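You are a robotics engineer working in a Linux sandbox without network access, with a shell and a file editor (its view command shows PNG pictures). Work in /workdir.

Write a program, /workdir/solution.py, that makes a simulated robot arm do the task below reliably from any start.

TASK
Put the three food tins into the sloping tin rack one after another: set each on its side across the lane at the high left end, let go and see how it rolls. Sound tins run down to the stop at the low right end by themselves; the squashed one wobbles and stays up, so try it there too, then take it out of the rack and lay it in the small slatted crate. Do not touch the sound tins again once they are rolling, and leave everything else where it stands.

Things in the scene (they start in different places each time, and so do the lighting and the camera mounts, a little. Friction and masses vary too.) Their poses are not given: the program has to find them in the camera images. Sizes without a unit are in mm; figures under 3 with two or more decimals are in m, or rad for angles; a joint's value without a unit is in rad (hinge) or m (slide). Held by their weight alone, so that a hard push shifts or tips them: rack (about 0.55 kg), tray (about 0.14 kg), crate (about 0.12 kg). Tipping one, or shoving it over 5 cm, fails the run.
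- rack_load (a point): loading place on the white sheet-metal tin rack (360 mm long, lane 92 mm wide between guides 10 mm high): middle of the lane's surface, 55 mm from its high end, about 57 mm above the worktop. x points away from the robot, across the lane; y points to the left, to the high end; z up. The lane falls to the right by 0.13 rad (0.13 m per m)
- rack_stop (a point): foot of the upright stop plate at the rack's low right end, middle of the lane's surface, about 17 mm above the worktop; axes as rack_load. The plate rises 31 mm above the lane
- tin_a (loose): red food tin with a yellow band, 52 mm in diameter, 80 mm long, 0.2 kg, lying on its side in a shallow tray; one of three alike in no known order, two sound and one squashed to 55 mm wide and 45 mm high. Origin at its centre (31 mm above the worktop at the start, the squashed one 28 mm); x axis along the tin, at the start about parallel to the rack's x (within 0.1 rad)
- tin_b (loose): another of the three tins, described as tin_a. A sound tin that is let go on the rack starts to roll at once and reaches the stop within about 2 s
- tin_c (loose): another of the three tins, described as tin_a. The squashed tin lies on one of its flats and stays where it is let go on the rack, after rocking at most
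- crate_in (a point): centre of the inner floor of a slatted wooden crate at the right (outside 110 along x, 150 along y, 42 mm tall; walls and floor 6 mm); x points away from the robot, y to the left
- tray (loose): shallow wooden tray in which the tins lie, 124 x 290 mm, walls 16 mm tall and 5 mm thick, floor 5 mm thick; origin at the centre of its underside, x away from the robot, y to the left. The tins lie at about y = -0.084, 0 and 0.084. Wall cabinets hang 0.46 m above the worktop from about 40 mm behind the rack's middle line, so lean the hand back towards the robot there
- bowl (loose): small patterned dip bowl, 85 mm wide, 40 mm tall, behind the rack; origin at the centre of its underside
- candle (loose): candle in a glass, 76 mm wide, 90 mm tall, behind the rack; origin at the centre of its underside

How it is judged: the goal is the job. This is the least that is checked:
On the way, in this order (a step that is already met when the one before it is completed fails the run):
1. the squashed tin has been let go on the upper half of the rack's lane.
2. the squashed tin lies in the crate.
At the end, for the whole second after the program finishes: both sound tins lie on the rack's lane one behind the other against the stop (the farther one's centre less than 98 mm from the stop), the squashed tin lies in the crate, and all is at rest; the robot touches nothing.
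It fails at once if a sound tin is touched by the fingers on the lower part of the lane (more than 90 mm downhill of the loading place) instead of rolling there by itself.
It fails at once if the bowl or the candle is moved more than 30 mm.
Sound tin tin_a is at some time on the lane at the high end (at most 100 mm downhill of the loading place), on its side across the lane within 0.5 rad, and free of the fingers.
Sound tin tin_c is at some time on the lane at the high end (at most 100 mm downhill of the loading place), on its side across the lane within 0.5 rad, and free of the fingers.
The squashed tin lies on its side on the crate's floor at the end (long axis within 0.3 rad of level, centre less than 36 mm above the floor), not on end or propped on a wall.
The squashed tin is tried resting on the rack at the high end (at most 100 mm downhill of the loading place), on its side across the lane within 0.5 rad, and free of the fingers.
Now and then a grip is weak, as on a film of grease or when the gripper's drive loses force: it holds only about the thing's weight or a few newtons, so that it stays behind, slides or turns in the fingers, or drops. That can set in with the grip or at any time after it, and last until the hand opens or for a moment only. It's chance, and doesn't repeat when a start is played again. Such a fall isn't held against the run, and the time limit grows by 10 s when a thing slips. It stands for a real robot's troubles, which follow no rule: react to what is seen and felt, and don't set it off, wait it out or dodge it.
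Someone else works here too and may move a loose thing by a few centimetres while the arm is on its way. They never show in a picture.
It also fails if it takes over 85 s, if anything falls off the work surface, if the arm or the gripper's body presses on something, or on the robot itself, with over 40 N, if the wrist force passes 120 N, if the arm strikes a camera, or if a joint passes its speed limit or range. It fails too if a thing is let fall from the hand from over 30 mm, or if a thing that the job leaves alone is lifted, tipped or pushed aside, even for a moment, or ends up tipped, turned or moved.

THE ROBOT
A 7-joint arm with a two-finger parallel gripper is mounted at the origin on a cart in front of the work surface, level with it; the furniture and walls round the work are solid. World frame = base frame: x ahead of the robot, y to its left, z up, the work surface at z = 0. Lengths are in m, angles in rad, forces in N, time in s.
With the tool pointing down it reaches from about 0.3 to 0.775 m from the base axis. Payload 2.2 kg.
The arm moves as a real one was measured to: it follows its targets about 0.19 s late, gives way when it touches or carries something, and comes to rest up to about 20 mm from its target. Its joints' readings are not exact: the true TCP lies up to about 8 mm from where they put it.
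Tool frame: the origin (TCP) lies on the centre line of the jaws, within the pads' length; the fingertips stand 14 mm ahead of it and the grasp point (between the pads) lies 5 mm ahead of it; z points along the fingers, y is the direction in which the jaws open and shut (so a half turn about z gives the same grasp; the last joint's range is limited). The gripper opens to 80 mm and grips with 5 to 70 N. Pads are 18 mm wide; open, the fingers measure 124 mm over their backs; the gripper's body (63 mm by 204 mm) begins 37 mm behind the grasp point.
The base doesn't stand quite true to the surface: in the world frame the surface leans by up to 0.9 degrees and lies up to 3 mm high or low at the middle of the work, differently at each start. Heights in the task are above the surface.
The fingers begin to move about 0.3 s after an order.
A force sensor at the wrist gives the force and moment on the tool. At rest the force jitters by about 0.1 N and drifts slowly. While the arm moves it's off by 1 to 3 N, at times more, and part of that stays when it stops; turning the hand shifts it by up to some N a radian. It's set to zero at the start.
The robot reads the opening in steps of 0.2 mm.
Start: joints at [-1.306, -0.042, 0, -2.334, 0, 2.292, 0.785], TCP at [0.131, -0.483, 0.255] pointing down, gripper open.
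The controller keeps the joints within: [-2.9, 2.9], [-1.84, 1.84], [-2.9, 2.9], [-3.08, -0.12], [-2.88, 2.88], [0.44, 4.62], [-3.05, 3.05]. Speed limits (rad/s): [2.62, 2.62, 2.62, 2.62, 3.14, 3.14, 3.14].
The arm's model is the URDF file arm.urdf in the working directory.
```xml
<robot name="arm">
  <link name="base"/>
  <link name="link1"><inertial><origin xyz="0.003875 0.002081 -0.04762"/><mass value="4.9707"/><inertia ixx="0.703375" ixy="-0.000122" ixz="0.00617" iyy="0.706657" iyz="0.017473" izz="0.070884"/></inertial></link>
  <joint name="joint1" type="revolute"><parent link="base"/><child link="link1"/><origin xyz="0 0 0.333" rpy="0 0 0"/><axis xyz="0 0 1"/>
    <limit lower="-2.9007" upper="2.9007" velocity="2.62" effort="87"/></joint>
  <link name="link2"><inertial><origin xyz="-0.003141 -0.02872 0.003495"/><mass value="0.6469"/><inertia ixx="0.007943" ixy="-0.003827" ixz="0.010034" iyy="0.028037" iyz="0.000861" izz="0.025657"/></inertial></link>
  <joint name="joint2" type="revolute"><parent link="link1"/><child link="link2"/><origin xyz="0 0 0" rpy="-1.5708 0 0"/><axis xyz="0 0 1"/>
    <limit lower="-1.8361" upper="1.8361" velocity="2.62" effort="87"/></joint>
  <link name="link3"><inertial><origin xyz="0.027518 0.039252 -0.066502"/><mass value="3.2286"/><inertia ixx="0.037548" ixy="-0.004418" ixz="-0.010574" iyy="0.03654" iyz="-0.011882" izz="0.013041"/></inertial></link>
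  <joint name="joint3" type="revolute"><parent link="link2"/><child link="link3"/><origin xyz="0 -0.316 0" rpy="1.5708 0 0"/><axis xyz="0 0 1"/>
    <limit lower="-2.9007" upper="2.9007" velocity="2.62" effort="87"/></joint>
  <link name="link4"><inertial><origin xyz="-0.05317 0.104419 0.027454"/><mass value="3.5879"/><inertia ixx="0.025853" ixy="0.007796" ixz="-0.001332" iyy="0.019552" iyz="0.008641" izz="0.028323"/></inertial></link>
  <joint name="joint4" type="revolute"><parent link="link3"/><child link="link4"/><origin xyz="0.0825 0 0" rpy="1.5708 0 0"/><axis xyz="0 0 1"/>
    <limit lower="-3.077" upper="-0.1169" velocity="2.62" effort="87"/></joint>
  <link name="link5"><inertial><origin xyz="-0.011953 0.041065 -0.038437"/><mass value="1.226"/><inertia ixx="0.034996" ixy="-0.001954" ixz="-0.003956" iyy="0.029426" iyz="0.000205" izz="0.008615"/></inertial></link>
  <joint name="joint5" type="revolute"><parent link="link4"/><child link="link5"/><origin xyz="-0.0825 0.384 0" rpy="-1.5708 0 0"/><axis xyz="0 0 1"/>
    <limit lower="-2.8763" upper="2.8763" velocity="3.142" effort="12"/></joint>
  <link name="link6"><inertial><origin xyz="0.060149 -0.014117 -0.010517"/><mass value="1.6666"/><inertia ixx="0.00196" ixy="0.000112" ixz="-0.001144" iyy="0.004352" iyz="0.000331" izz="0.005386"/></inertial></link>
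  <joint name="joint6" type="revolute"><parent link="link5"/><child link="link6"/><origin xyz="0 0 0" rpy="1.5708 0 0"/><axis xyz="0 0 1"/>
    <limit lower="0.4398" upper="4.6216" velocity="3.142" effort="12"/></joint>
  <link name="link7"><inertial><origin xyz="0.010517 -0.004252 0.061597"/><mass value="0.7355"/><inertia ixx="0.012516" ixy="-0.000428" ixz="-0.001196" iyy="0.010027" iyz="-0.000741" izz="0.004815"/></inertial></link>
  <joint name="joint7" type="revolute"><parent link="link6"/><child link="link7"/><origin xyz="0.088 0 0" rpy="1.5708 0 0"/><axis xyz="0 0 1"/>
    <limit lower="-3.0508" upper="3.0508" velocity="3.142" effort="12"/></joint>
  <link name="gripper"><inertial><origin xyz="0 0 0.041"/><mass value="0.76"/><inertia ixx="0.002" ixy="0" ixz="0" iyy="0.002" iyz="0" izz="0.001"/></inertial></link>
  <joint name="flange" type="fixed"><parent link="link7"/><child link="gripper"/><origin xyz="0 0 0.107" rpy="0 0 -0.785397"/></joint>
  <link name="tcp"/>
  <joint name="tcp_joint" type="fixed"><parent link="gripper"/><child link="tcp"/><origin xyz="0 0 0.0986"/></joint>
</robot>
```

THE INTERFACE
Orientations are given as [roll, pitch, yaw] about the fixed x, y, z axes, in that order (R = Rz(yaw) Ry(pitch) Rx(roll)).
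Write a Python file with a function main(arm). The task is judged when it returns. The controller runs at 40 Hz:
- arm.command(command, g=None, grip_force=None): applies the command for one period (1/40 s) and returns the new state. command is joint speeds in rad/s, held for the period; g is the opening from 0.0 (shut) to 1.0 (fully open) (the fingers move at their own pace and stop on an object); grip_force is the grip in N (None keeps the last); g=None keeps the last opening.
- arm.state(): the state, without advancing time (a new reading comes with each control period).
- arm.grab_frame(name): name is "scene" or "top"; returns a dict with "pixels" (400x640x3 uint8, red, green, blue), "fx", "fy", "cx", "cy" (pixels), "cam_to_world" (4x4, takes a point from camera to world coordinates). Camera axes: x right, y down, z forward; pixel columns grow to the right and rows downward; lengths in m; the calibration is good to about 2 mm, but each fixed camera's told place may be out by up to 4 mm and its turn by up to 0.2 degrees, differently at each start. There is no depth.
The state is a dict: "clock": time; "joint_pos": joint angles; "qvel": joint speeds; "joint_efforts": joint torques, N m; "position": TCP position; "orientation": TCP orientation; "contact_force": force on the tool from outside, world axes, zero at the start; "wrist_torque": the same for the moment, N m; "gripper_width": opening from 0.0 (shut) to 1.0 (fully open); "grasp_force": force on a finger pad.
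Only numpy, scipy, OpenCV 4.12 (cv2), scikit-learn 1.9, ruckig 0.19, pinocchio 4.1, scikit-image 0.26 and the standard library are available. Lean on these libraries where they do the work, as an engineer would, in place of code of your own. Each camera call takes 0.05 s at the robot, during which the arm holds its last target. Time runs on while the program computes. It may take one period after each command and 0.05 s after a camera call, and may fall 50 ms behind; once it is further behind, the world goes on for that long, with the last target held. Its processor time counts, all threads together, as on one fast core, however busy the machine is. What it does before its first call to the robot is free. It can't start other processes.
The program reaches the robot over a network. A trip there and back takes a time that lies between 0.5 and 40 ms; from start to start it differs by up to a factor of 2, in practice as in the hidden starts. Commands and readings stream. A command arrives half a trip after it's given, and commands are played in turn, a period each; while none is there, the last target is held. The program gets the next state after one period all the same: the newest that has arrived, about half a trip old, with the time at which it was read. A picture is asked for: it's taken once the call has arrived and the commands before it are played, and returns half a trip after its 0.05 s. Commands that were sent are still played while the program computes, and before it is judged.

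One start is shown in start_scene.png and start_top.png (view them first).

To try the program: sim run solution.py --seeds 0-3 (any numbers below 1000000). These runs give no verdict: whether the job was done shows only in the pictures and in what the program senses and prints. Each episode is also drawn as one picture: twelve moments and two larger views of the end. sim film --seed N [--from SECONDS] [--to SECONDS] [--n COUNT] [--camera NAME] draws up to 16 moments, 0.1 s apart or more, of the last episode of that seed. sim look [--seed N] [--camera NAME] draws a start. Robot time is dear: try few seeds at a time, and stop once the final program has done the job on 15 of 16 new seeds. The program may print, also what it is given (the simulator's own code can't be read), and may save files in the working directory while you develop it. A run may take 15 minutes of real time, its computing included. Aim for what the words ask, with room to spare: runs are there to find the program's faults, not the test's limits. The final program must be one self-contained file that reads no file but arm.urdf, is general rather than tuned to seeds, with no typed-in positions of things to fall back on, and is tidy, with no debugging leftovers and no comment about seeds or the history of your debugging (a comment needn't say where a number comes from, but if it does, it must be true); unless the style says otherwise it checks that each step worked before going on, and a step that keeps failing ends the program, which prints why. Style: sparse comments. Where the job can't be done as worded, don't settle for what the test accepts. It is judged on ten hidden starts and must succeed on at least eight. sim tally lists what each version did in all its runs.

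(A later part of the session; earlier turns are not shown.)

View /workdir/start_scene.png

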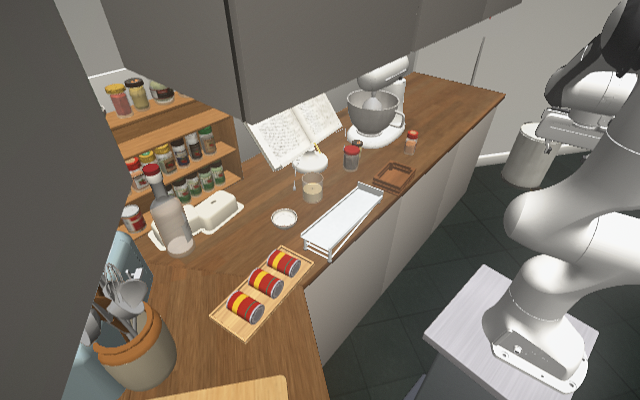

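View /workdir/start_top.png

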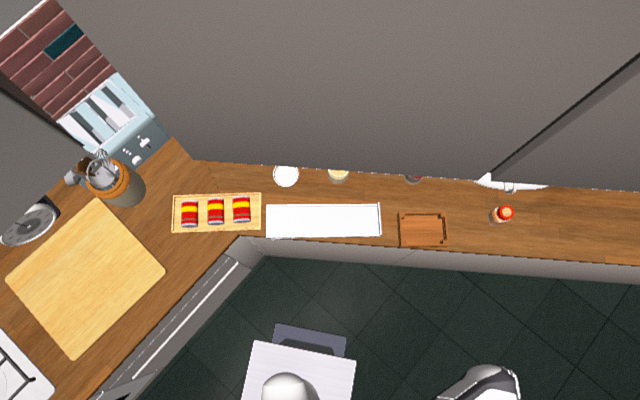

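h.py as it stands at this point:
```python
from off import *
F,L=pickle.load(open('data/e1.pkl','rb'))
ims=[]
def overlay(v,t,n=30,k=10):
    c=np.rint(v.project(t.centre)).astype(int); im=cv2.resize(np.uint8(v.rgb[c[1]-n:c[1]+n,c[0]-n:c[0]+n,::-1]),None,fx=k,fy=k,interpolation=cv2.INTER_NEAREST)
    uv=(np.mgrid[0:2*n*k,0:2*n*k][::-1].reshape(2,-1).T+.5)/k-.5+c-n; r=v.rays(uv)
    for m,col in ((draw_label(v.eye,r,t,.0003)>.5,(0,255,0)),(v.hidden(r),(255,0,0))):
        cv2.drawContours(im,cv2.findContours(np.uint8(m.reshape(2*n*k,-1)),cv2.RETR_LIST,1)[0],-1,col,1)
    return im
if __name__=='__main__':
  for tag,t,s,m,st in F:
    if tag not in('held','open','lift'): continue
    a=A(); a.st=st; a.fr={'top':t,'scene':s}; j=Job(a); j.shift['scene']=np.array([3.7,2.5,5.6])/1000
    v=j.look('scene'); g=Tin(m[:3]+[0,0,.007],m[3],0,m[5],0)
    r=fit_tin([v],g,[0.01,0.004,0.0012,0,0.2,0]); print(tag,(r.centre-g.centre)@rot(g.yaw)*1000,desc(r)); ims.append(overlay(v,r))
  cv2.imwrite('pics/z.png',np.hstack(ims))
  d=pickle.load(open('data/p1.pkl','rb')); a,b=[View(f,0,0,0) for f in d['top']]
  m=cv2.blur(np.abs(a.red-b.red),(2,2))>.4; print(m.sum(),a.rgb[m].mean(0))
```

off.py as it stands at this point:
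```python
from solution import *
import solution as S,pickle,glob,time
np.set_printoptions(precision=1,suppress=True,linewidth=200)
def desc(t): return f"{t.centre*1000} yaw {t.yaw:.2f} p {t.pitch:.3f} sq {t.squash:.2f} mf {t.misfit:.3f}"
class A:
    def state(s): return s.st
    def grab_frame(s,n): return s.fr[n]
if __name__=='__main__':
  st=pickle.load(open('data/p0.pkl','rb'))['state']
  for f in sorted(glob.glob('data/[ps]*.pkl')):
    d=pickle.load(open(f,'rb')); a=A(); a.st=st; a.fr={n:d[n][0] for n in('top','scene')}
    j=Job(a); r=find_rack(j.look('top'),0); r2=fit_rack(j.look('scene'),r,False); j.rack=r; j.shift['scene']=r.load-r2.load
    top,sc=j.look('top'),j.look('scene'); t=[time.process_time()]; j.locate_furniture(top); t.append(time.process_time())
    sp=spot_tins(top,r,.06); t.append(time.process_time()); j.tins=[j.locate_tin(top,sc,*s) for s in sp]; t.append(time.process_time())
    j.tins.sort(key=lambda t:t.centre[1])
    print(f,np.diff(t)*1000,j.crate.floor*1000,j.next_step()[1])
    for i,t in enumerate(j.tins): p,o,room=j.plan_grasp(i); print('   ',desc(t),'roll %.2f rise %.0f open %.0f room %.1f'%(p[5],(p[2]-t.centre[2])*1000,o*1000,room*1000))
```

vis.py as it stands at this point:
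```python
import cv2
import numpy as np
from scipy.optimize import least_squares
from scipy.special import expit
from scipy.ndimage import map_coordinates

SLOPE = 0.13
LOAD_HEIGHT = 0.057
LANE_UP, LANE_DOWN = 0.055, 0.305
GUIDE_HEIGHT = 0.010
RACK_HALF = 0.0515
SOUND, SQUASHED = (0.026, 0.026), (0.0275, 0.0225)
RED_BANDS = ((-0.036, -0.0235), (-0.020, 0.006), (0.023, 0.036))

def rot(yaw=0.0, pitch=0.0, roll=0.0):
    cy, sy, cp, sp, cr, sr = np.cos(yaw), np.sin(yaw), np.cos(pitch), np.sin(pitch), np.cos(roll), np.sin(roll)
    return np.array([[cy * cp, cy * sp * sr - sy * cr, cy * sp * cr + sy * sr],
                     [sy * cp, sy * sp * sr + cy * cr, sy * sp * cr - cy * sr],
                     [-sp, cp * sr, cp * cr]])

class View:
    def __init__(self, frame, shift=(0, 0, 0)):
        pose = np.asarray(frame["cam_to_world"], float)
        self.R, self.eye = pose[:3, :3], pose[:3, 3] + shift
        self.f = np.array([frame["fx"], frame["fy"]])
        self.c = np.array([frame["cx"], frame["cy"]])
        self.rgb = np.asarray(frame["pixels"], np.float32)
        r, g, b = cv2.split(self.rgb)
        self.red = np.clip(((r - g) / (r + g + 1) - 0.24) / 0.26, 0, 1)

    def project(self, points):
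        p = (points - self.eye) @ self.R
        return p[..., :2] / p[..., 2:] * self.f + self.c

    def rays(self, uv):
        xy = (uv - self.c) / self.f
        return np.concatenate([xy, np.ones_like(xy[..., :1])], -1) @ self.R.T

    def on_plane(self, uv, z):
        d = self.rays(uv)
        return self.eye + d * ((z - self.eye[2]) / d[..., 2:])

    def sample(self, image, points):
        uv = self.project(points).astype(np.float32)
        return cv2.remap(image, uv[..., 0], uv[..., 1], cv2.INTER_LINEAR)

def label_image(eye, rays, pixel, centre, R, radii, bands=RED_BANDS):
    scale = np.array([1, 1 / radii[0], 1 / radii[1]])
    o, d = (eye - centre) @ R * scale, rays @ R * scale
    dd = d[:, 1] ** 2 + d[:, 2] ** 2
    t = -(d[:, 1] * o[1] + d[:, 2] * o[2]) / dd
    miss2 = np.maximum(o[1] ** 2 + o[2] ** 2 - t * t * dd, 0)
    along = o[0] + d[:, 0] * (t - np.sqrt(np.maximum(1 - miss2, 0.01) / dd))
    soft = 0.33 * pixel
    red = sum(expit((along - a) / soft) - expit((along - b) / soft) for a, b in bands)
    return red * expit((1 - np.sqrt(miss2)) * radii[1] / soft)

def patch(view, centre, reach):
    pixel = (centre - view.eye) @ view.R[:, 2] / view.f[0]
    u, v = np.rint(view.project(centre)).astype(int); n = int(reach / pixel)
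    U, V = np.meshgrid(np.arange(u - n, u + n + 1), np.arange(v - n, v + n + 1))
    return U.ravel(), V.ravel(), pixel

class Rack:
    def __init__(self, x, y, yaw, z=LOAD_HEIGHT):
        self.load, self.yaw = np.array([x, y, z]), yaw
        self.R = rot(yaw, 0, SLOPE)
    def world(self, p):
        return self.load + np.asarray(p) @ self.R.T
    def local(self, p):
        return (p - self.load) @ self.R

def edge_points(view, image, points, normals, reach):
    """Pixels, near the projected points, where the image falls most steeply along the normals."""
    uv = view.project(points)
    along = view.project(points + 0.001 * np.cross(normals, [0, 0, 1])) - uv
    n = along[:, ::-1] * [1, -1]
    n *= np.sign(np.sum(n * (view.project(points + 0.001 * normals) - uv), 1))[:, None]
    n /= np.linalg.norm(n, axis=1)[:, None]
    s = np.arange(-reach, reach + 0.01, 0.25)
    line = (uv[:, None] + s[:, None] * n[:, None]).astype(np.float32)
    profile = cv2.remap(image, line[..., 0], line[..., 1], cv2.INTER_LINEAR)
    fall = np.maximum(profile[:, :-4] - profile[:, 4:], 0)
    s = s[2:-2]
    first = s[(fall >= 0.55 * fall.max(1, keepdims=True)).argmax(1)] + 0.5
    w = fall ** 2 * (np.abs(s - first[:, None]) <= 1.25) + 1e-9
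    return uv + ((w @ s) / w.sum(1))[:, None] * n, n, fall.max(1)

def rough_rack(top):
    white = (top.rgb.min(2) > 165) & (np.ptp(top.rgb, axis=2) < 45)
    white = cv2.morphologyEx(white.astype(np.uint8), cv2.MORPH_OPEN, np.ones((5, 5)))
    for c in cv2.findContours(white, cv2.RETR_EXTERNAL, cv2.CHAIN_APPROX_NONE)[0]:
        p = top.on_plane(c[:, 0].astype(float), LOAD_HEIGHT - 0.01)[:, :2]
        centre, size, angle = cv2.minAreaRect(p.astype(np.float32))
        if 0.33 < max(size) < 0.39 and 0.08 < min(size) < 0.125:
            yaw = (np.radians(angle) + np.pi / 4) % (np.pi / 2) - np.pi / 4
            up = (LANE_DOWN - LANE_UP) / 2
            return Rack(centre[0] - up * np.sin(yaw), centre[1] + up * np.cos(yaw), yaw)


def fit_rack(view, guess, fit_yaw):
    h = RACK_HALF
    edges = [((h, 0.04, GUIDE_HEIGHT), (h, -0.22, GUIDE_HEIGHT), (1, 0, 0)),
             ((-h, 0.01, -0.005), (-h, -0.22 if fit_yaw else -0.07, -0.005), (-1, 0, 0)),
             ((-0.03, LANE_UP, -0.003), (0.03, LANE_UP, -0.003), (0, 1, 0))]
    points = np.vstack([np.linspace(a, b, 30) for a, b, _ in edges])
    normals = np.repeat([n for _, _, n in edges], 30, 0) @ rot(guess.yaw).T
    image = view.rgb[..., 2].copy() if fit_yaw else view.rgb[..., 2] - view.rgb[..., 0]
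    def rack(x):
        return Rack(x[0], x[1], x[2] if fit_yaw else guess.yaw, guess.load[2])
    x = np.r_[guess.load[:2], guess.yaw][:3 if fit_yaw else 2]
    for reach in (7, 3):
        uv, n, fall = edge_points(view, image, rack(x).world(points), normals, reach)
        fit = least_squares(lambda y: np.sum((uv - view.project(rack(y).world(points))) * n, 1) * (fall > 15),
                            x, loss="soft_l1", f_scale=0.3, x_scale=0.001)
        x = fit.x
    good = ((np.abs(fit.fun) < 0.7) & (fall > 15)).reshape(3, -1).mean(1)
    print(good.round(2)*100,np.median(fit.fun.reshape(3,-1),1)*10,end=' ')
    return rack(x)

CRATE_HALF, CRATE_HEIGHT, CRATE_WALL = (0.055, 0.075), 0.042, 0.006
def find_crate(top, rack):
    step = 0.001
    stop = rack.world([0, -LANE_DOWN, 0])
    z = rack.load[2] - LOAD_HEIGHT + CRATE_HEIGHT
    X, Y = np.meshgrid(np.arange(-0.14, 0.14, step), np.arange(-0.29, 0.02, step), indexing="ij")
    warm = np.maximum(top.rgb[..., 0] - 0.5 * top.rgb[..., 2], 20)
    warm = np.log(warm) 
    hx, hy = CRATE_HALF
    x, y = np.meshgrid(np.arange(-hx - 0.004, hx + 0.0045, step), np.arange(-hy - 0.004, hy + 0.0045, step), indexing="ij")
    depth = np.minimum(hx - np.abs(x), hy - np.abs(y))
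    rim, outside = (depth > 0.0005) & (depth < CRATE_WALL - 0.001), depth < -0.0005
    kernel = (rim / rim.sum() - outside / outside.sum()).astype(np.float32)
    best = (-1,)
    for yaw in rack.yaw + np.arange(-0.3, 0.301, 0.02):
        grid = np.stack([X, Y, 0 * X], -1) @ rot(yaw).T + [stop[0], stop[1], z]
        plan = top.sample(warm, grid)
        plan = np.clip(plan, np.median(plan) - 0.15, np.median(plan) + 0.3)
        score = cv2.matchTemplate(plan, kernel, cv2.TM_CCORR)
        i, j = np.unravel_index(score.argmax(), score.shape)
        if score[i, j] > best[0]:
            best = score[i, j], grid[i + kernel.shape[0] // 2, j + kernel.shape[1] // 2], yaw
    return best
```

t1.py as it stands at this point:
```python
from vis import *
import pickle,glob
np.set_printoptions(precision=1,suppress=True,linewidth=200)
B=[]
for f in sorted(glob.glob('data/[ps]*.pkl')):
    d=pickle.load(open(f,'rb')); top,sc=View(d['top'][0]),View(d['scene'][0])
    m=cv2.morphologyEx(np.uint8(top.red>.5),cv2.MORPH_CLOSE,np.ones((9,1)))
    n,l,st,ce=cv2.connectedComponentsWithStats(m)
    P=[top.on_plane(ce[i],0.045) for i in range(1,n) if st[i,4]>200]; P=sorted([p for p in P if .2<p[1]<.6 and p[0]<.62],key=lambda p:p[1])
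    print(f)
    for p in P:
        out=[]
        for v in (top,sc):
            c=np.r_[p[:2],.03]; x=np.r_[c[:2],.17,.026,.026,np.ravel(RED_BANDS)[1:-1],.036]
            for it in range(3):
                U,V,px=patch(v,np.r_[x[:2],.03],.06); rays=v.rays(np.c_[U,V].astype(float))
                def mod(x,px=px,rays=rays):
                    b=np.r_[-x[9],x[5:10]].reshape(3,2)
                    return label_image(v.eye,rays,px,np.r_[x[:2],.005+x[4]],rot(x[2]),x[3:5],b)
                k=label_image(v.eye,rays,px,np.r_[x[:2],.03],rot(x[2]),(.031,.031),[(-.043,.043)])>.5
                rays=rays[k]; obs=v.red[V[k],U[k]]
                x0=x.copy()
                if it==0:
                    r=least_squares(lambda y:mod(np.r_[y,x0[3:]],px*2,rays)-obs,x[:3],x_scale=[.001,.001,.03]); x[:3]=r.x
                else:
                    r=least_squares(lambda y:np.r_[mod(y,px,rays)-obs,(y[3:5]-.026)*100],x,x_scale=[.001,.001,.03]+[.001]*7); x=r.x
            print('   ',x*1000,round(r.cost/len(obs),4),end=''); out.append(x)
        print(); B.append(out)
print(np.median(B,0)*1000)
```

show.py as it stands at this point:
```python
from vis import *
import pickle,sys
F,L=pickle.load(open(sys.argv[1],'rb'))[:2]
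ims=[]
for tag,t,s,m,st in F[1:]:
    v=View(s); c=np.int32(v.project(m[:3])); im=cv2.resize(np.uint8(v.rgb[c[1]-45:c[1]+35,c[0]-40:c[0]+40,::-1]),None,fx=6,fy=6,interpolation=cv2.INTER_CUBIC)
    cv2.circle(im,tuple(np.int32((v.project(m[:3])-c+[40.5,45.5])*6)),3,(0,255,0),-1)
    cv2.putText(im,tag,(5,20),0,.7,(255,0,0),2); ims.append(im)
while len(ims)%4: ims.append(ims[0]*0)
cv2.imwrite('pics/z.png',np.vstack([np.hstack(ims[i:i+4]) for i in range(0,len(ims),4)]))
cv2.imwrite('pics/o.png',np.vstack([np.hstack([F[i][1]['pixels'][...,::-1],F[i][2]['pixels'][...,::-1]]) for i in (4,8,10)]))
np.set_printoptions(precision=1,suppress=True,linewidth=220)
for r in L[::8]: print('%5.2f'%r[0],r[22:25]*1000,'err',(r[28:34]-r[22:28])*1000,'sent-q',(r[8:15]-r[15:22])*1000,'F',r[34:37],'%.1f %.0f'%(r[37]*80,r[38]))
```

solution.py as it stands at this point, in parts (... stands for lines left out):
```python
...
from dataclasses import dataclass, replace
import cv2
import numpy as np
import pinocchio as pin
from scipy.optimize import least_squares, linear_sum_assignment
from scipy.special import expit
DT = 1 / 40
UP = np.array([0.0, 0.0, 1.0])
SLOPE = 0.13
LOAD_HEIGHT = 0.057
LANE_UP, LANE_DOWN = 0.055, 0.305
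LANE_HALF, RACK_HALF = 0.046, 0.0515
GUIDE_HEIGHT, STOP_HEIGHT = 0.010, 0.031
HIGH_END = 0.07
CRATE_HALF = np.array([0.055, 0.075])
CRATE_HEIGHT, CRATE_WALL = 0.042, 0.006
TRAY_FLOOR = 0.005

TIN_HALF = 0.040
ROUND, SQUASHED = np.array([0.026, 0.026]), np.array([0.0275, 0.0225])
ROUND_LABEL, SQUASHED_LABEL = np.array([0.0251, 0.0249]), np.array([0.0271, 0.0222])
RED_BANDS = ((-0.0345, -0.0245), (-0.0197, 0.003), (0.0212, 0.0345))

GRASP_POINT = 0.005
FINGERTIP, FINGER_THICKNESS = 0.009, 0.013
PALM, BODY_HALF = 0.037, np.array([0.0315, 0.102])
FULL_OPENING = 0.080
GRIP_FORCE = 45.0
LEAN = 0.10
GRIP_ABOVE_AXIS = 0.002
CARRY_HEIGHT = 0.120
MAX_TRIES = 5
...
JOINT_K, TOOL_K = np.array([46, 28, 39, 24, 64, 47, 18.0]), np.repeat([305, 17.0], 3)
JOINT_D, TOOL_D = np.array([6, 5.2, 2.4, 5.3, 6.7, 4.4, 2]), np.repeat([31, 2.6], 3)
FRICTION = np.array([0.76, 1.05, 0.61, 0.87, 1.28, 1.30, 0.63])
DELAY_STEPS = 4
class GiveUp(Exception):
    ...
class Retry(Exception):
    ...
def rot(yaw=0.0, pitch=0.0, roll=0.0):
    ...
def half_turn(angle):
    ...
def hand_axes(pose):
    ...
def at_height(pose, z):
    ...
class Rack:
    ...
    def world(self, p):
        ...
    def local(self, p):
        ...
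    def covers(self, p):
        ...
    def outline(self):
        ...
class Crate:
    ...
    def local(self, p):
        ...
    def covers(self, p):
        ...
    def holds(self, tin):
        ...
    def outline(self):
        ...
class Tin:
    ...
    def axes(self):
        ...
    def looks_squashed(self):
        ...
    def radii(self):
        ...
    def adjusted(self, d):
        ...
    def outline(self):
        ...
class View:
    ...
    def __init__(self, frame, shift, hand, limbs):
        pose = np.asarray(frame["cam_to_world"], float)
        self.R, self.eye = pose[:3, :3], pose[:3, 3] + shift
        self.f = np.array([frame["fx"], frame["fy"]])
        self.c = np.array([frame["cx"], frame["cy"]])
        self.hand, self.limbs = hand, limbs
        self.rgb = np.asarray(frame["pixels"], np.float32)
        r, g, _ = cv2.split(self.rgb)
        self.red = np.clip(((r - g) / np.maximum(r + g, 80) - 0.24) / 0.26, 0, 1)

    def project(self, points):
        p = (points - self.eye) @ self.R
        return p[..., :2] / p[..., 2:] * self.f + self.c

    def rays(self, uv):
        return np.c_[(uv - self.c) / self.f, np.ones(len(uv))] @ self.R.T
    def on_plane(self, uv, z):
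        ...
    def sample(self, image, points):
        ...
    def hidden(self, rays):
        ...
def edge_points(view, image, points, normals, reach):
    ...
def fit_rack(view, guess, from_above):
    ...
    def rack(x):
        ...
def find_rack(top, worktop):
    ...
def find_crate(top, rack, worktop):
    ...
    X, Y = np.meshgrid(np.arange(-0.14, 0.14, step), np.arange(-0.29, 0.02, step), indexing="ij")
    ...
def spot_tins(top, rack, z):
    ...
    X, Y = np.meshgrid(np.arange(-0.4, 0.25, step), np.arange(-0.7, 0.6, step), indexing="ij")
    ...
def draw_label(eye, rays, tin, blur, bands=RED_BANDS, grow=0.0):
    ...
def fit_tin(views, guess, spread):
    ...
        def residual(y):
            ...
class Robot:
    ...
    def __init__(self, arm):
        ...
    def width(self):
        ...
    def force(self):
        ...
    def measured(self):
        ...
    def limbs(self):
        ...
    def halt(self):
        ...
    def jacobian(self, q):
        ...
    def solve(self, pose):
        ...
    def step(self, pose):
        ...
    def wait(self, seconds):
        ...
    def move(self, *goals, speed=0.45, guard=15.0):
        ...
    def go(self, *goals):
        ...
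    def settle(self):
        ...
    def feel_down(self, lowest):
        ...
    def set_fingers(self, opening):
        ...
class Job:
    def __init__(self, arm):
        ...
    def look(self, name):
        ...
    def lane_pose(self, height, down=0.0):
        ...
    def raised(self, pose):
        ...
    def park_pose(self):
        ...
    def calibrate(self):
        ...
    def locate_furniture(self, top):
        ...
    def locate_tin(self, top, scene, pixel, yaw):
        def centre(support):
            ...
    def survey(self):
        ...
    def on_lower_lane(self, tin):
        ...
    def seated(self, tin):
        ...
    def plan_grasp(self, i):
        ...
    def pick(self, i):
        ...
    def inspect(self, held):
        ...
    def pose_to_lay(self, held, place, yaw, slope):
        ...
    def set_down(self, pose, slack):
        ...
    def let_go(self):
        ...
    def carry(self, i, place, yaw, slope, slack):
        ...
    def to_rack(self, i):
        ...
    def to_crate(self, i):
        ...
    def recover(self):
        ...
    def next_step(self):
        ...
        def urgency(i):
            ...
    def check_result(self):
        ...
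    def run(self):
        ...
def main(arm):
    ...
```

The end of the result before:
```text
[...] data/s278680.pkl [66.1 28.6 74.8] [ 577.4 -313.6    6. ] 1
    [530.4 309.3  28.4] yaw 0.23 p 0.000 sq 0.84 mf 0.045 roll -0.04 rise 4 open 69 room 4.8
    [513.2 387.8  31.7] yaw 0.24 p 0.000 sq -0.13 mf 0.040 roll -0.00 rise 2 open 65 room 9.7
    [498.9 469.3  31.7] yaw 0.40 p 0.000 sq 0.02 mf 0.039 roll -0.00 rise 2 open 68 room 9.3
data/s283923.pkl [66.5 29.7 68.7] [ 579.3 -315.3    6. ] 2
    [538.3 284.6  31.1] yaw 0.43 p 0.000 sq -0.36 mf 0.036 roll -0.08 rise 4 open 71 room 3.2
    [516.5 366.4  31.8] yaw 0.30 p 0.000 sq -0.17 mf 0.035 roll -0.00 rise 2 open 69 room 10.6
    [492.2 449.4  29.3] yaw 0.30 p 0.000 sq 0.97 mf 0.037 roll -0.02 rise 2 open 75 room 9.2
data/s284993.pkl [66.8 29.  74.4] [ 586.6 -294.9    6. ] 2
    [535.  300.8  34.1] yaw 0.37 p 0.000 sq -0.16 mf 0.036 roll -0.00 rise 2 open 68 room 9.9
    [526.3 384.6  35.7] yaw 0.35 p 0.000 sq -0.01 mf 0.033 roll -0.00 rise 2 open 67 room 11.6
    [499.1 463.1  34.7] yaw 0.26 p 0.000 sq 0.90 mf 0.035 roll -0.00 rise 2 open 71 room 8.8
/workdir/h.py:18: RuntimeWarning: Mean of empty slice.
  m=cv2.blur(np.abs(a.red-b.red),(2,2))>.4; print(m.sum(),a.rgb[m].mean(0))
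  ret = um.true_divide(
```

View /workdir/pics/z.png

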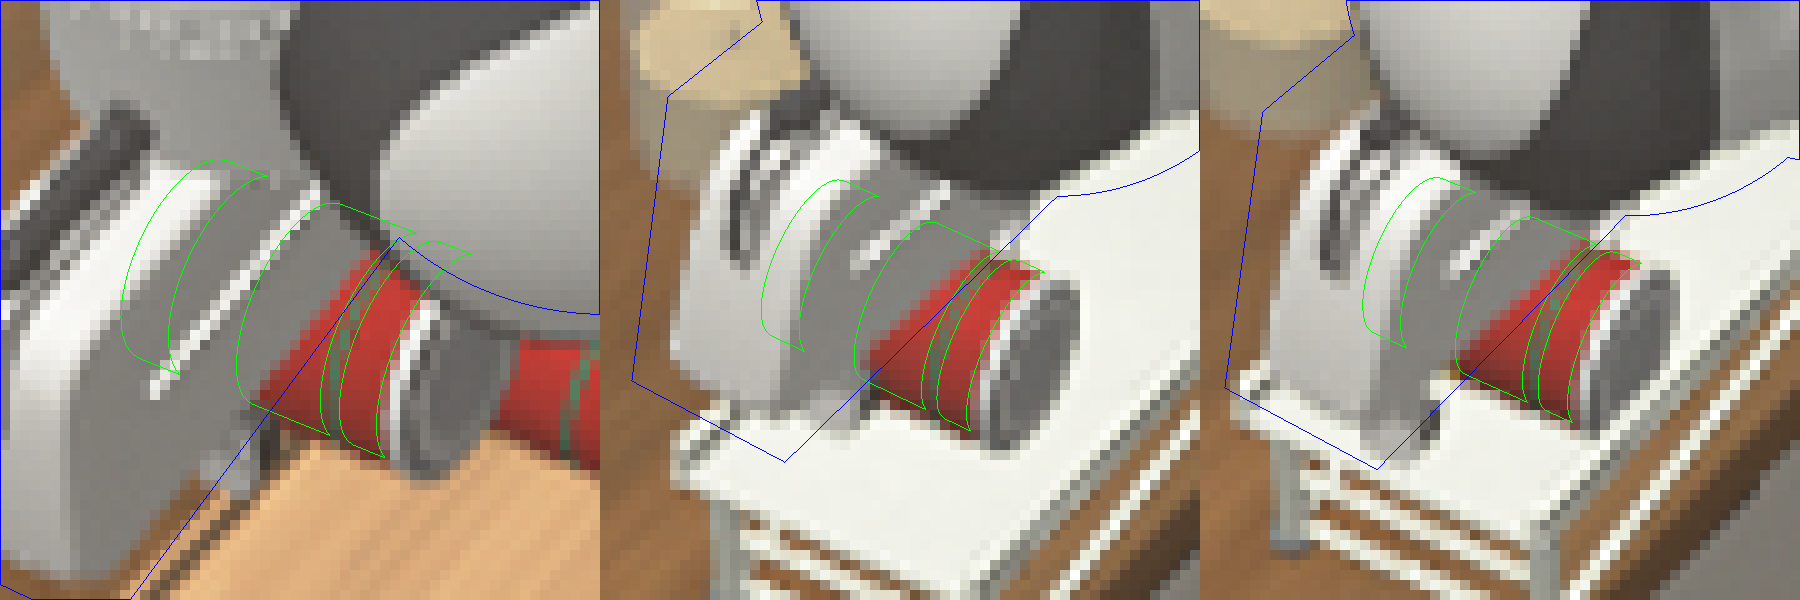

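```bash
cd /workdir; python3 - <<'E'
s=open('solution.py').read()
a=s.index("        r, g, _ = cv2.split"); b=s.index("    def project")
s=s[:a]+'''        # R - 2G + B is about zero on wood, white and grey alike; the local peak removes shading.
        red = self.rgb @ np.float32([1, -2, 1]) - 12
        self.red = np.clip(red / np.maximum(0.9 * cv2.dilate(red, np.ones((3, 3))), 50), 0, 1)

'''+s[b:]
open('solution.py','w').write(s)
v=open('vis.py').read()
a=v.index("        r, g, b = cv2.split"); b=v.index("    def project")
v=v[:a]+'''        red = self.rgb @ np.float32([1, -2, 1]) - 12
        self.red = np.clip(red / np.maximum(0.9 * cv2.dilate(red, np.ones((3, 3))), 50), 0, 1)

'''+v[b:]
open('vis.py','w').write(v)
E
python3 t1.py | tail -14; python3 h.py 2>/dev/null; python3 - <<'E'
from off import *
ims=[]
for f in sorted(glob.glob('data/[ps]*.pkl'))[:8]:
    d=pickle.load(open(f,'rb')); ims.append(np.hstack([View(d['top'][0],0,0,0).red[140:350,100:560],View(d['scene'][0],0,0,0).red[140:350,130:460]]))
cv2.imwrite('pics/o.png',np.vstack([np.hstack(ims[i:i+2]) for i in range(0,8,2)])*255)
E
```

View /workdir/pics/o.png

```text
data/s301626.pkl
    [533.1 291.9 422.1  24.6  23.1 -25.  -18.9   1.7  23.1  35.2] 0.0024    [542.2 289.1 429.2  25.5  24.5 -24.7 -19.6   3.5  21.6  35.7] 0.0045
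    [514.2 368.  367.5  24.5  23.8 -24.8 -19.1   1.6  22.8  35.2] 0.0024    [523.7 365.4 366.7  25.4  24.6 -24.6 -19.8   3.2  21.4  35.7] 0.0048
    [502.1 450.9 354.8  26.3  21.8 -24.6 -19.    1.7  23.   35.1] 0.0029    [512.1 449.6 354.2  27.6  21.7 -24.6 -19.8   3.3  21.5  35.8] 0.0048
data/s306030.pkl
    [538.4 309.1 413.2  26.4  22.6 -24.8 -19.3   1.3  23.3  34.8] 0.0031    [540.3 305.9 409.6  27.5  22.8 -24.5 -19.5   3.3  21.4  35.6] 0.0052
    [513.8 390.5 422.3  24.7  24.9 -24.9 -19.2   1.2  23.2  35.1] 0.003    [516.6 386.6 425.4  25.6  25.4 -24.4 -19.8   3.1  21.4  35.7] 0.0044
    [497.  474.7 412.   24.8  24.5 -25.  -19.1   1.2  23.1  35.1] 0.0027    [500.4 470.5 423.   25.7  25.1 -24.5 -19.7   3.2  21.4  35.7] 0.0037
data/s317296.pkl
    [538.8 302.5 266.6  24.7  24.3 -24.6 -19.1   1.4  23.   34.8] 0.0016    [542.2 294.8 276.5  25.7  24.7 -24.4 -19.5   3.2  21.3  35.5] 0.0046
    [528.3 387.1 314.   24.5  24.8 -24.5 -19.    1.4  23.   34.9] 0.0021    [531.  380.8 316.5  25.3  24.9 -24.4 -19.8   3.3  21.3  35.7] 0.0036
    [505.4 468.4 360.1  26.5  22.2 -24.7 -19.2   1.5  23.   35.1] 0.003    [507.3 462.5 366.3  27.4  22.4 -24.3 -19.9   3.2  21.1  35.6] 0.004
[[515.6 380.8 355.7  24.6  23.  -24.9 -19.1   1.2  23.2  34.8]
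 [518.9 380.1 353.6  25.6  24.4 -24.4 -19.7   3.2  21.4  35.6]]
lift [-5.7 -1.2  0.1] [521.3 376.6 141.4] yaw 0.33 p -0.023 sq 0.00 mf 0.072
held [-5.  -4.   0.3] [532.1 114.  106.7] yaw 0.19 p -0.041 sq 0.00 mf 0.042
open [-6.4 -8.8  0.6] [522.8 107.8  87.7] yaw 0.19 p -0.016 sq 0.00 mf 0.030
0 [nan nan nan]
[ WARN:0@0.284] global loadsave.cpp:1063 imwrite_ Unsupported depth image for selected encoder is fallbacked to CV_8U.
```

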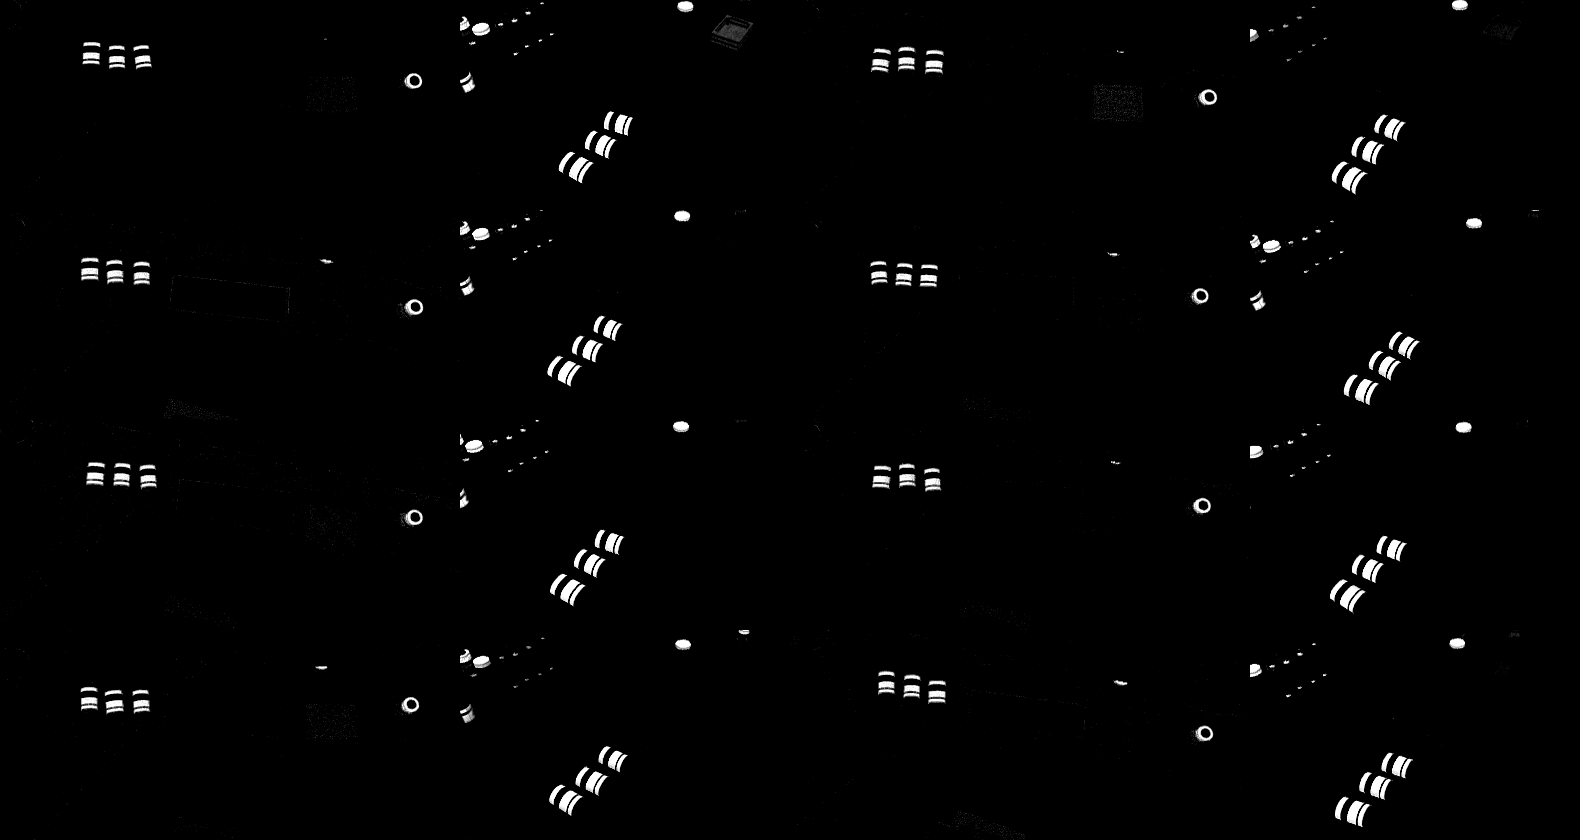

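```bash
cd /workdir; sed -i 's/^RED_BANDS.*/RED_BANDS = ((-0.0354, -0.0245), (-0.0195, 0.0027), (0.0218, 0.0354))/; s/\[0.0251, 0.0249\]/[0.0253, 0.0248]/; s/\[0.0271, 0.0222\]/[0.0272, 0.0223]/' solution.py; OMP_NUM_THREADS=1 python3 off.py | grep -o 'sq.*mf [0-9.]*' | sort -k2 -n | paste - - - - - -;  cat solution.py hooks.py > dev.py; sim run dev.py --seeds 1-3
```

```text
sq -0.58 mf 0.037	sq -0.45 mf 0.027	sq -0.44 mf 0.027	sq -0.44 mf 0.028	sq -0.42 mf 0.037	sq -0.36 mf 0.026
sq -0.32 mf 0.026	sq -0.32 mf 0.035	sq -0.32 mf 0.037	sq -0.30 mf 0.036	sq -0.28 mf 0.026	sq -0.28 mf 0.030
sq -0.26 mf 0.042	sq -0.23 mf 0.034	sq -0.21 mf 0.023	sq -0.20 mf 0.024	sq -0.15 mf 0.030	sq -0.14 mf 0.024
sq -0.14 mf 0.037	sq -0.11 mf 0.024	sq -0.04 mf 0.035	sq -0.01 mf 0.043	sq 0.01 mf 0.034	sq 0.02 mf 0.037
sq 0.66 mf 0.034	sq 0.70 mf 0.035	sq 0.76 mf 0.028	sq 0.78 mf 0.034	sq 0.80 mf 0.036	sq 0.81 mf 0.045
sq 0.83 mf 0.025	sq 0.83 mf 0.036	sq 0.85 mf 0.026	sq 0.87 mf 0.026	sq 0.90 mf 0.041	sq 0.93 mf 0.023
seed 1: ran (58.52 s, 0.53 s of it while the program computed)
  peaks (forces smoothed over 0.04 s; joint_speed as a share of its limit): {'wrist_N': 5.31, 'joint_speed': 0.49}
  printed:
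    id 320660
      5.0 worktop 3.9 [ 1.6 -2.4  3.9] [-1.6  2.4  3.9]
      6.6 survey rack [518.8 152.3  60.9] 0.249 crate [ 580.6 -310.4    9.9]
            0 [535.2 290.4  33. ] y0.42 p0.000 r0.00 sq-0.62 mf0.038  [ 50.  125.1 -44.5]
            1 [504.  451.7  31.8] y0.28 p0.000 r0.00 sq0.80 mf0.037  [ 59.4 287.6 -66.9]
            2 [513.7 368.7  33.8] y0.32 p0.000 r0.00 sq-0.42 mf0.037  [ 48.4 205.7 -54.2]
            scene fit [ 0.6 -0.1  0. ] dp 0.000 mf 0.031
     11.3 picked 1 w 54.6 F 45 [-1.1 -0.  -2.6] y-0.00 p0.102 r0.02 sq1.00 mf0.037
            scene fit [ 1.7  2.8 -0.3] dp 0.000 mf 0.069
     16.1 set_down True [ 1.2 -0.2 -1.1] lane [ 0.3 -0.3 24.7]
     18.6 survey rack [518.7 152.3  60.9] 0.249 crate [ 580.5 -310.4    9.9]
            1 [519.9 151.7  81.4] y0.24 p0.000 r0.13 sq0.25 mf0.039 lane [ 0.9  1.8 20.4]
            scene fit [0.8 0.1 0. ] dp 0.000 mf 0.056
     22.2 picked 1 w 54.4 F 45 [-1.3 -0.  -2.9] y0.00 p0.102 r-0.00 sq0.00 mf0.039
            scene fit [ 2.9  2.2 -0.3] dp 0.000 mf 0.079
            scene fit [ 0.9  0.5 -1.2] dp 0.143 mf 0.504
            scene fit [16.3  0.4 -0.2] dp -0.257 mf 0.065
            scene fit [ 4.7 -0.1 -0.3] dp 0.133 mf 0.064
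            scene fit [ 4.5  0.2 -0.4] dp -0.259 mf 0.064
            scene fit [-7.1 -0.3 -0.4] dp 0.130 mf 0.064
            scene fit [-13.3  -1.7   0.1] dp 0.173 mf 0.318
     25.6 set_down True [ 1.5 -0.2 -6.3] lane [-0.4 -1.1 23.4]
     28.0 survey rack [518.7 152.2  60.9] 0.249 crate [ 580.6 -310.4    9.9]
            1 [518.8 150.3  81.2] y0.22 p0.000 r0.13 sq0.21 mf0.040 lane [-0.4  0.7 20.4]
            scene fit [0.7 0.  0. ] dp 0.000 mf 0.057
     31.7 picked 1 w 54.4 F 45 [-1.3 -0.  -2.9] y0.00 p0.102 r-0.00 sq0.00 mf0.040
            scene fit [ 2.9  1.8 -0.3] dp 0.000 mf 0.085
            scene fit [ 0.4  0.7 -1.1] dp 0.166 mf 0.496
            scene fit [16.1  0.4 -0.1] dp -0.249 mf 0.074
            scene fit [ 4.5 -0.1 -0.2] dp 0.140 mf 0.074
            scene fit [ 4.3  0.1 -0.3] dp -0.252 mf 0.074
            scene fit [-7.4 -0.4 -0.4] dp 0.138 mf 0.074
            scene fit [-8.6 -4.   0.7] dp -0.070 mf 0.256
     35.2 set_down True [ 1.3 -0.3 -6.2] lane [-0.5 -1.2 23.4]
     37.6 survey rack [518.7 152.2  60.9] 0.249 crate [ 580.7 -310.4    9.9]
            1 [519.2 149.1  81.2] y0.23 p0.000 r0.13 sq0.20 mf0.039 lane [-0.3 -0.5 20.5]
            scene fit [0.7 0.  0. ] dp 0.000 mf 0.056
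     41.3 picked 1 w 54.4 F 45 [-1.3 -0.  -2.9] y0.00 p0.102 r-0.00 sq0.00 mf0.039
            scene fit [ 2.6  2.3 -0.3] dp 0.000 mf 0.083
            scene fit [ 0.2  1.2 -1.1] dp 0.167 mf 0.487
            scene fit [16.   0.7 -0.3] dp -0.251 mf 0.072
            scene fit [ 4.3  0.2 -0.4] dp 0.138 mf 0.072
            scene fit [ 4.1  0.5 -0.4] dp -0.254 mf 0.072
            scene fit [-7.5 -0.  -0.5] dp 0.135 mf 0.072
            scene fit [-1.5  3.  -0.7] dp 0.144 mf 0.356
     44.9 set_down True [ 1.4 -0.  -6.2] lane [-0.2 -0.8 23.5]
     47.3 survey rack [518.8 152.2  60.9] 0.249 crate [ 580.6 -310.4    9.9]
            1 [519.1 150.4  81.2] y0.22 p0.000 r0.13 sq0.22 mf0.040 lane [-0.1  0.8 20.4]
            scene fit [0.7 0.  0. ] dp 0.000 mf 0.057
     51.0 picked 1 w 54.4 F 45 [-1.4 -0.  -2.9] y0.00 p0.102 r-0.00 sq0.00 mf0.040
            scene fit [ 2.6  1.8 -0.3] dp 0.000 mf 0.079
            scene fit [ 0.4  0.5 -1.2] dp 0.155 mf 0.492
            scene fit [16.   0.4 -0.2] dp -0.252 mf 0.067
            scene fit [ 4.4 -0.2 -0.2] dp 0.136 mf 0.067
            scene fit [ 4.1  0.1 -0.3] dp -0.254 mf 0.067
            scene fit [-7.5 -0.4 -0.4] dp 0.135 mf 0.067
            scene fit [-13.3   0.4  -0.2] dp 0.172 mf 0.319
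     54.6 set_down True [ 1.5 -0.1 -6.3] lane [-0.1 -1.  23.4]
     57.0 survey rack [518.8 152.3  60.9] 0.249 crate [ 580.6 -310.4    9.9]
            1 [519.1 150.4  81.2] y0.22 p0.000 r0.13 sq0.24 mf0.040 lane [-0.2  0.7 20.4]
    stopped: to_rack failed 5 times for the same tin
    clock 57.2167
seed 2: ran (58.53 s, 0.57 s of it while the program computed)
  peaks (forces smoothed over 0.04 s; joint_speed as a share of its limit): {'wrist_N': 5.45, 'joint_speed': 0.48}; upsets: ['rack was moved 19 mm at 2.7 s']
  printed:
    id 284993
      4.9 worktop 4.4 [-4.1  2.1  4.4] [ 4.1 -2.1  4.4]
      6.5 survey rack [539.7 114.1  61.4] 0.200 crate [ 582.5 -293.3   10.4]
            0 [494.7 465.1  38.8] y0.26 p0.000 r0.00 sq0.82 mf0.026  [ 25.7 347.1 -68.2]
            1 [530.7 302.9  38.5] y0.36 p0.000 r0.00 sq-0.43 mf0.027  [ 28.7 182.3 -47. ]
            2 [521.8 386.6  39.8] y0.35 p0.000 r0.00 sq-0.29 mf0.025  [ 36.6 265.6 -56.6]
            scene fit [ 0.3 -0.1  0. ] dp 0.000 mf 0.022
     11.3 picked 0 w 54.4 F 45 [-1.2 -0.  -2.7] y0.00 p0.102 r-0.00 sq1.00 mf0.026
            scene fit [ 1.4  6.9 -0.7] dp 0.000 mf 0.089
            scene fit [ 5.3  6.2 -1.9] dp 0.444 mf 0.227
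            scene fit [14.9  5.4 -1.2] dp -0.241 mf 0.085
            scene fit [ 3.6  4.6 -1.3] dp 0.139 mf 0.086
            scene fit [ 3.2  5.  -1.4] dp -0.247 mf 0.085
            scene fit [-8.1  4.3 -1.5] dp 0.134 mf 0.086
            scene fit [-14.2  -1.5   0.1] dp 0.216 mf 0.269
     16.0 set_down True [ 0.9 -0.   1.1] lane [ 0.4  0.1 28. ]
     18.4 survey rack [539.6 114.1  61.4] 0.200 crate [ 582.5 -293.3   10.4]
            0 [540.5 116.3  84. ] y0.18 p0.000 r0.13 sq0.49 mf0.025 lane [ 1.3  4.9 22.1]
            scene fit [0.  0.2 0. ] dp 0.000 mf 0.052
     22.1 picked 0 w 54.4 F 45 [-1.5 -0.  -3. ] y0.00 p0.103 r-0.00 sq0.00 mf0.025
            scene fit [ 3.8  4.7 -0.5] dp 0.000 mf 0.131
            scene fit [ 6.6  2.6 -1.2] dp 0.416 mf 0.309
            scene fit [19.1  1.4 -0.2] dp -0.316 mf 0.092
            scene fit [ 7.6  0.8 -0.3] dp 0.071 mf 0.092
            scene fit [ 7.4  1.  -0.4] dp -0.320 mf 0.092
            scene fit [-4.1  0.4 -0.5] dp 0.066 mf 0.092
            scene fit [-11.   -2.7   0.4] dp 0.139 mf 0.299
     25.9 set_down True [ 1.2  0.  -5.2] lane [-1.5 -0.7 25.1]
     28.3 survey rack [539.5 114.1  61.4] 0.201 crate [ 582.7 -293.2   10.4]
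            0 [538.4 114.6  83.9] y0.16 p0.000 r0.13 sq0.43 mf0.025 lane [-1.   3.6 22.2]
            scene fit [0.1 0.2 0. ] dp 0.000 mf 0.052
     32.0 picked 0 w 54.4 F 45 [-1.4  0.  -3. ] y0.00 p0.102 r-0.00 sq0.00 mf0.025
            scene fit [ 3.8  5.1 -0.5] dp 0.000 mf 0.123
            scene fit [ 7.3  3.3 -1.4] dp 0.402 mf 0.280
            scene fit [18.9  1.9 -0.4] dp -0.311 mf 0.087
            scene fit [ 7.4  1.3 -0.5] dp 0.075 mf 0.087
            scene fit [ 7.1  1.6 -0.6] dp -0.314 mf 0.087
            scene fit [-4.3  1.  -0.7] dp 0.072 mf 0.087
            scene fit [-4.6  1.2 -0.7] dp -0.319 mf 0.087
     35.6 set_down True [ 1.3 -0.1 -5.1] lane [-1.3 -0.8 25.2]
     38.0 survey rack [539.6 114.1  61.4] 0.200 crate [ 582.6 -293.3   10.4]
            0 [538.7 114.9  83.8] y0.16 p0.000 r0.13 sq0.43 mf0.027 lane [-0.7  3.9 22.1]
            scene fit [0.1 0.1 0. ] dp 0.000 mf 0.051
     41.7 picked 0 w 54.4 F 45 [-1.4  0.  -3. ] y0.00 p0.102 r-0.00 sq0.00 mf0.027
            scene fit [ 3.5  5.8 -0.6] dp 0.000 mf 0.106
            scene fit [ 5.   5.2 -1.7] dp 0.448 mf 0.284
            scene fit [17.3  4.  -0.9] dp -0.251 mf 0.099
            scene fit [ 6.   3.  -0.9] dp 0.128 mf 0.100
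            scene fit [ 5.5  3.6 -1.1] dp -0.255 mf 0.099
            scene fit [-5.7  2.6 -1.1] dp 0.122 mf 0.100
            scene fit [-6.2  3.3 -1.3] dp -0.260 mf 0.099
     45.0 set_down True [ 0.5 -0.  -0.6] lane [-1.9 -0.2 29.8]
     47.4 survey rack [539.6 114.1  61.4] 0.200 crate [ 582.6 -293.3   10.4]
            0 [538.7 114.2  83.7] y0.17 p0.000 r0.13 sq0.44 mf0.025 lane [-0.8  3.2 22. ]
            scene fit [0.1 0.2 0. ] dp 0.000 mf 0.056
     51.1 picked 0 w 54.4 F 45 [-1.4  0.  -3. ] y0.00 p0.103 r-0.00 sq0.00 mf0.025
            scene fit [ 3.6  4.9 -0.5] dp 0.000 mf 0.117
            scene fit [ 6.8  3.1 -1.4] dp 0.411 mf 0.271
            scene fit [18.9  1.5 -0.3] dp -0.314 mf 0.081
            scene fit [ 7.3  1.1 -0.4] dp 0.077 mf 0.081
            scene fit [ 7.1  1.3 -0.5] dp -0.314 mf 0.081
            scene fit [-4.4  0.7 -0.6] dp 0.071 mf 0.081
            scene fit [-4.6  0.8 -0.6] dp -0.321 mf 0.082
     54.6 set_down True [ 0.3  0.2 -5.3] lane [-2.2 -0.6 25. ]
     57.0 survey rack [539.5 114.1  61.4] 0.201 crate [ 582.7 -293.3   10.4]
            0 [538.3 115.1  83.9] y0.17 p0.000 r0.13 sq0.42 mf0.025 lane [-1.   4.2 22.1]
    stopped: to_rack failed 5 times for the same tin
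    clock 57.225
seed 3: ran (58.38 s, 0.55 s of it while the program computed)
  peaks (forces smoothed over 0.04 s; joint_speed as a share of its limit): {'wrist_N': 5.8, 'joint_speed': 0.47}; upsets: ['rack was moved 25 mm at 1.8 s']
  printed:
    id 283923
      5.2 worktop -4.3 [ 0.2  2.3 -4.3] [-0.2 -2.3 -4.3]
      6.9 survey rack [504.8 136.1  52.7] 0.234 crate [ 579.6 -313.6    1.7]
            0 [492.  451.6  25.1] y0.30 p0.000 r0.00 sq0.84 mf0.026  [ 60.6 303.7 -67.5]
            1 [538.1 286.9  26.9] y0.42 p0.000 r0.00 sq-0.46 mf0.027  [ 67.3 134.5 -43.5]
            2 [516.2 368.7  27.7] y0.30 p0.000 r0.00 sq-0.32 mf0.026  [ 65.  218.4 -53.7]
            scene fit [-0.1 -0.   0. ] dp 0.000 mf 0.035
     11.7 picked 0 w 54.4 F 45 [-1.1 -0.  -2.7] y0.00 p0.102 r0.02 sq1.00 mf0.026
            scene fit [ 1.3 -0.5 -0. ] dp 0.000 mf 0.082
            scene fit [-1.1 -0.6 -1. ] dp 0.487 mf 0.405
            scene fit [14.4 -1.7  0.4] dp -0.243 mf 0.076
            scene fit [ 2.9 -2.3  0.3] dp 0.143 mf 0.075
            scene fit [ 2.6 -2.   0.3] dp -0.247 mf 0.075
            scene fit [-8.9 -2.7  0.2] dp 0.139 mf 0.075
            scene fit [ 5.5 -2.3  0.7] dp -0.202 mf 0.235
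     16.2 set_down True [ 1.  -0.2  6.3] lane [ 0.5  0.7 31.4]
     18.6 survey rack [496.8 135.6  52.7] 0.252 crate [ 579.6 -313.4    1.7]
            0 [491.3 130.1  70. ] y0.22 p-0.127 r0.13 sq0.26 mf0.024 lane [-6.7 -1.7 17.7]
            scene fit [ 0.3 -0.   0. ] dp 0.000 mf 0.027
     22.3 picked 0 w 54.4 F 45 [-0.9  0.  -2.3] y0.00 p0.101 r-0.00 sq0.00 mf0.024
            scene fit [ 1.5 -0.  -0.2] dp 0.000 mf 0.103
            scene fit [-1.3 -0.4 -1.1] dp 0.322 mf 0.513
            scene fit [15.4 -2.   0.3] dp -0.277 mf 0.078
            scene fit [ 3.7 -2.5  0.2] dp 0.113 mf 0.077
            scene fit [ 3.5 -2.3  0.2] dp -0.279 mf 0.078
            scene fit [-8.2 -2.7  0.1] dp 0.111 mf 0.077
            scene fit [-8.2 -4.4  1. ] dp 0.037 mf 0.309
     25.6 set_down True [ 0.8 -0.1 -3.6] lane [-0.1 -0.6 24.9]
     28.1 survey rack [495.2 135.4  52.7] 0.256 crate [ 578.8 -313.5    1.7]
            0 [488.  129.3  69.6] y0.22 p-0.128 r0.13 sq0.27 mf0.024 lane [-8.5 -1.9 17.3]
            scene fit [ 0.4 -0.   0. ] dp 0.000 mf 0.024
     31.7 picked 0 w 54.4 F 45 [-0.8  0.  -2.2] y0.00 p0.100 r-0.00 sq0.00 mf0.024
            scene fit [ 2.3  0.9 -0.2] dp 0.000 mf 0.119
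            scene fit [-1.6  0.2 -1.2] dp 0.355 mf 0.531
            scene fit [16.5 -1.6  0.3] dp -0.291 mf 0.088
            scene fit [ 4.8 -2.1  0.2] dp 0.098 mf 0.087
            scene fit [ 4.6 -1.9  0.2] dp -0.293 mf 0.088
            scene fit [-7.1 -2.4  0.1] dp 0.096 mf 0.087
            scene fit [-6.5 -6.2  1.3] dp -0.182 mf 0.222
     35.4 set_down True [ 0.4 -0.1 -3.4] lane [-1.2 -0.6 25.3]
     37.8 survey rack [495.4 135.3  52.7] 0.256 crate [ 578.9 -313.6    1.7]
            0 [488.7 127.4  69.4] y0.22 p-0.127 r0.13 sq0.33 mf0.023 lane [-8.5 -3.8 17.4]
            scene fit [0.3 0.  0. ] dp 0.000 mf 0.025
     41.4 picked 0 w 54.6 F 45 [-0.8 -0.  -2.2] y0.00 p0.100 r-0.00 sq0.00 mf0.023
            scene fit [ 1.4  0.1 -0.1] dp 0.000 mf 0.098
            scene fit [-1.2 -1.2 -0.8] dp 0.166 mf 0.488
            scene fit [15.1 -2.   0.3] dp -0.267 mf 0.079
            scene fit [ 3.5 -2.5  0.2] dp 0.122 mf 0.079
            scene fit [ 3.3 -2.2  0.1] dp -0.269 mf 0.079
            scene fit [-8.4 -2.7  0.1] dp 0.119 mf 0.078
            scene fit [ 4.1 -2.5  0.6] dp -0.132 mf 0.306
     45.0 set_down True [ 1.  -0.1 -3.7] lane [ 0.2 -0.6 24.7]
     47.4 survey rack [494.2 135.1  52.7] 0.260 crate [ 579.5 -313.4    1.7]
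            0 [487.2 128.7  69.5] y0.22 p-0.132 r0.13 sq0.25 mf0.024 lane [-8.5 -2.2 17.2]
            scene fit [ 0.4 -0.1  0. ] dp 0.000 mf 0.025
     51.1 picked 0 w 54.6 F 45 [-0.8 -0.  -2.1] y0.00 p0.100 r-0.00 sq0.00 mf0.024
            scene fit [ 1.3  0.2 -0.2] dp 0.000 mf 0.088
            scene fit [-2.  -0.6 -0.9] dp 0.228 mf 0.490
            scene fit [14.8 -1.6  0.3] dp -0.261 mf 0.071
            scene fit [ 3.1 -2.   0.2] dp 0.130 mf 0.071
            scene fit [ 2.9 -1.8  0.1] dp -0.263 mf 0.071
            scene fit [-8.7 -2.2  0. ] dp 0.127 mf 0.071
            scene fit [-4.4 -1.6  0.4] dp 0.098 mf 0.371
     54.5 set_down True [ 0.8 -0.1 -3.6] lane [ 0.1 -0.6 24.8]
     56.9 survey rack [493.1 134.9  52.7] 0.264 crate [ 578.8 -313.5    1.7]
            0 [486.  128.6  69.4] y0.23 p-0.137 r0.13 sq0.26 mf0.023 lane [-8.5 -2.1 17.2]
    stopped: to_rack failed 5 times for the same tin
    clock 57.075
seed 1 drawn, picture: /workdir/pics/film_17_1.png
seed 2 drawn, picture: /workdir/pics/film_17_2.png
seed 3 drawn, picture: /workdir/pics/film_17_3.png
3 run
```

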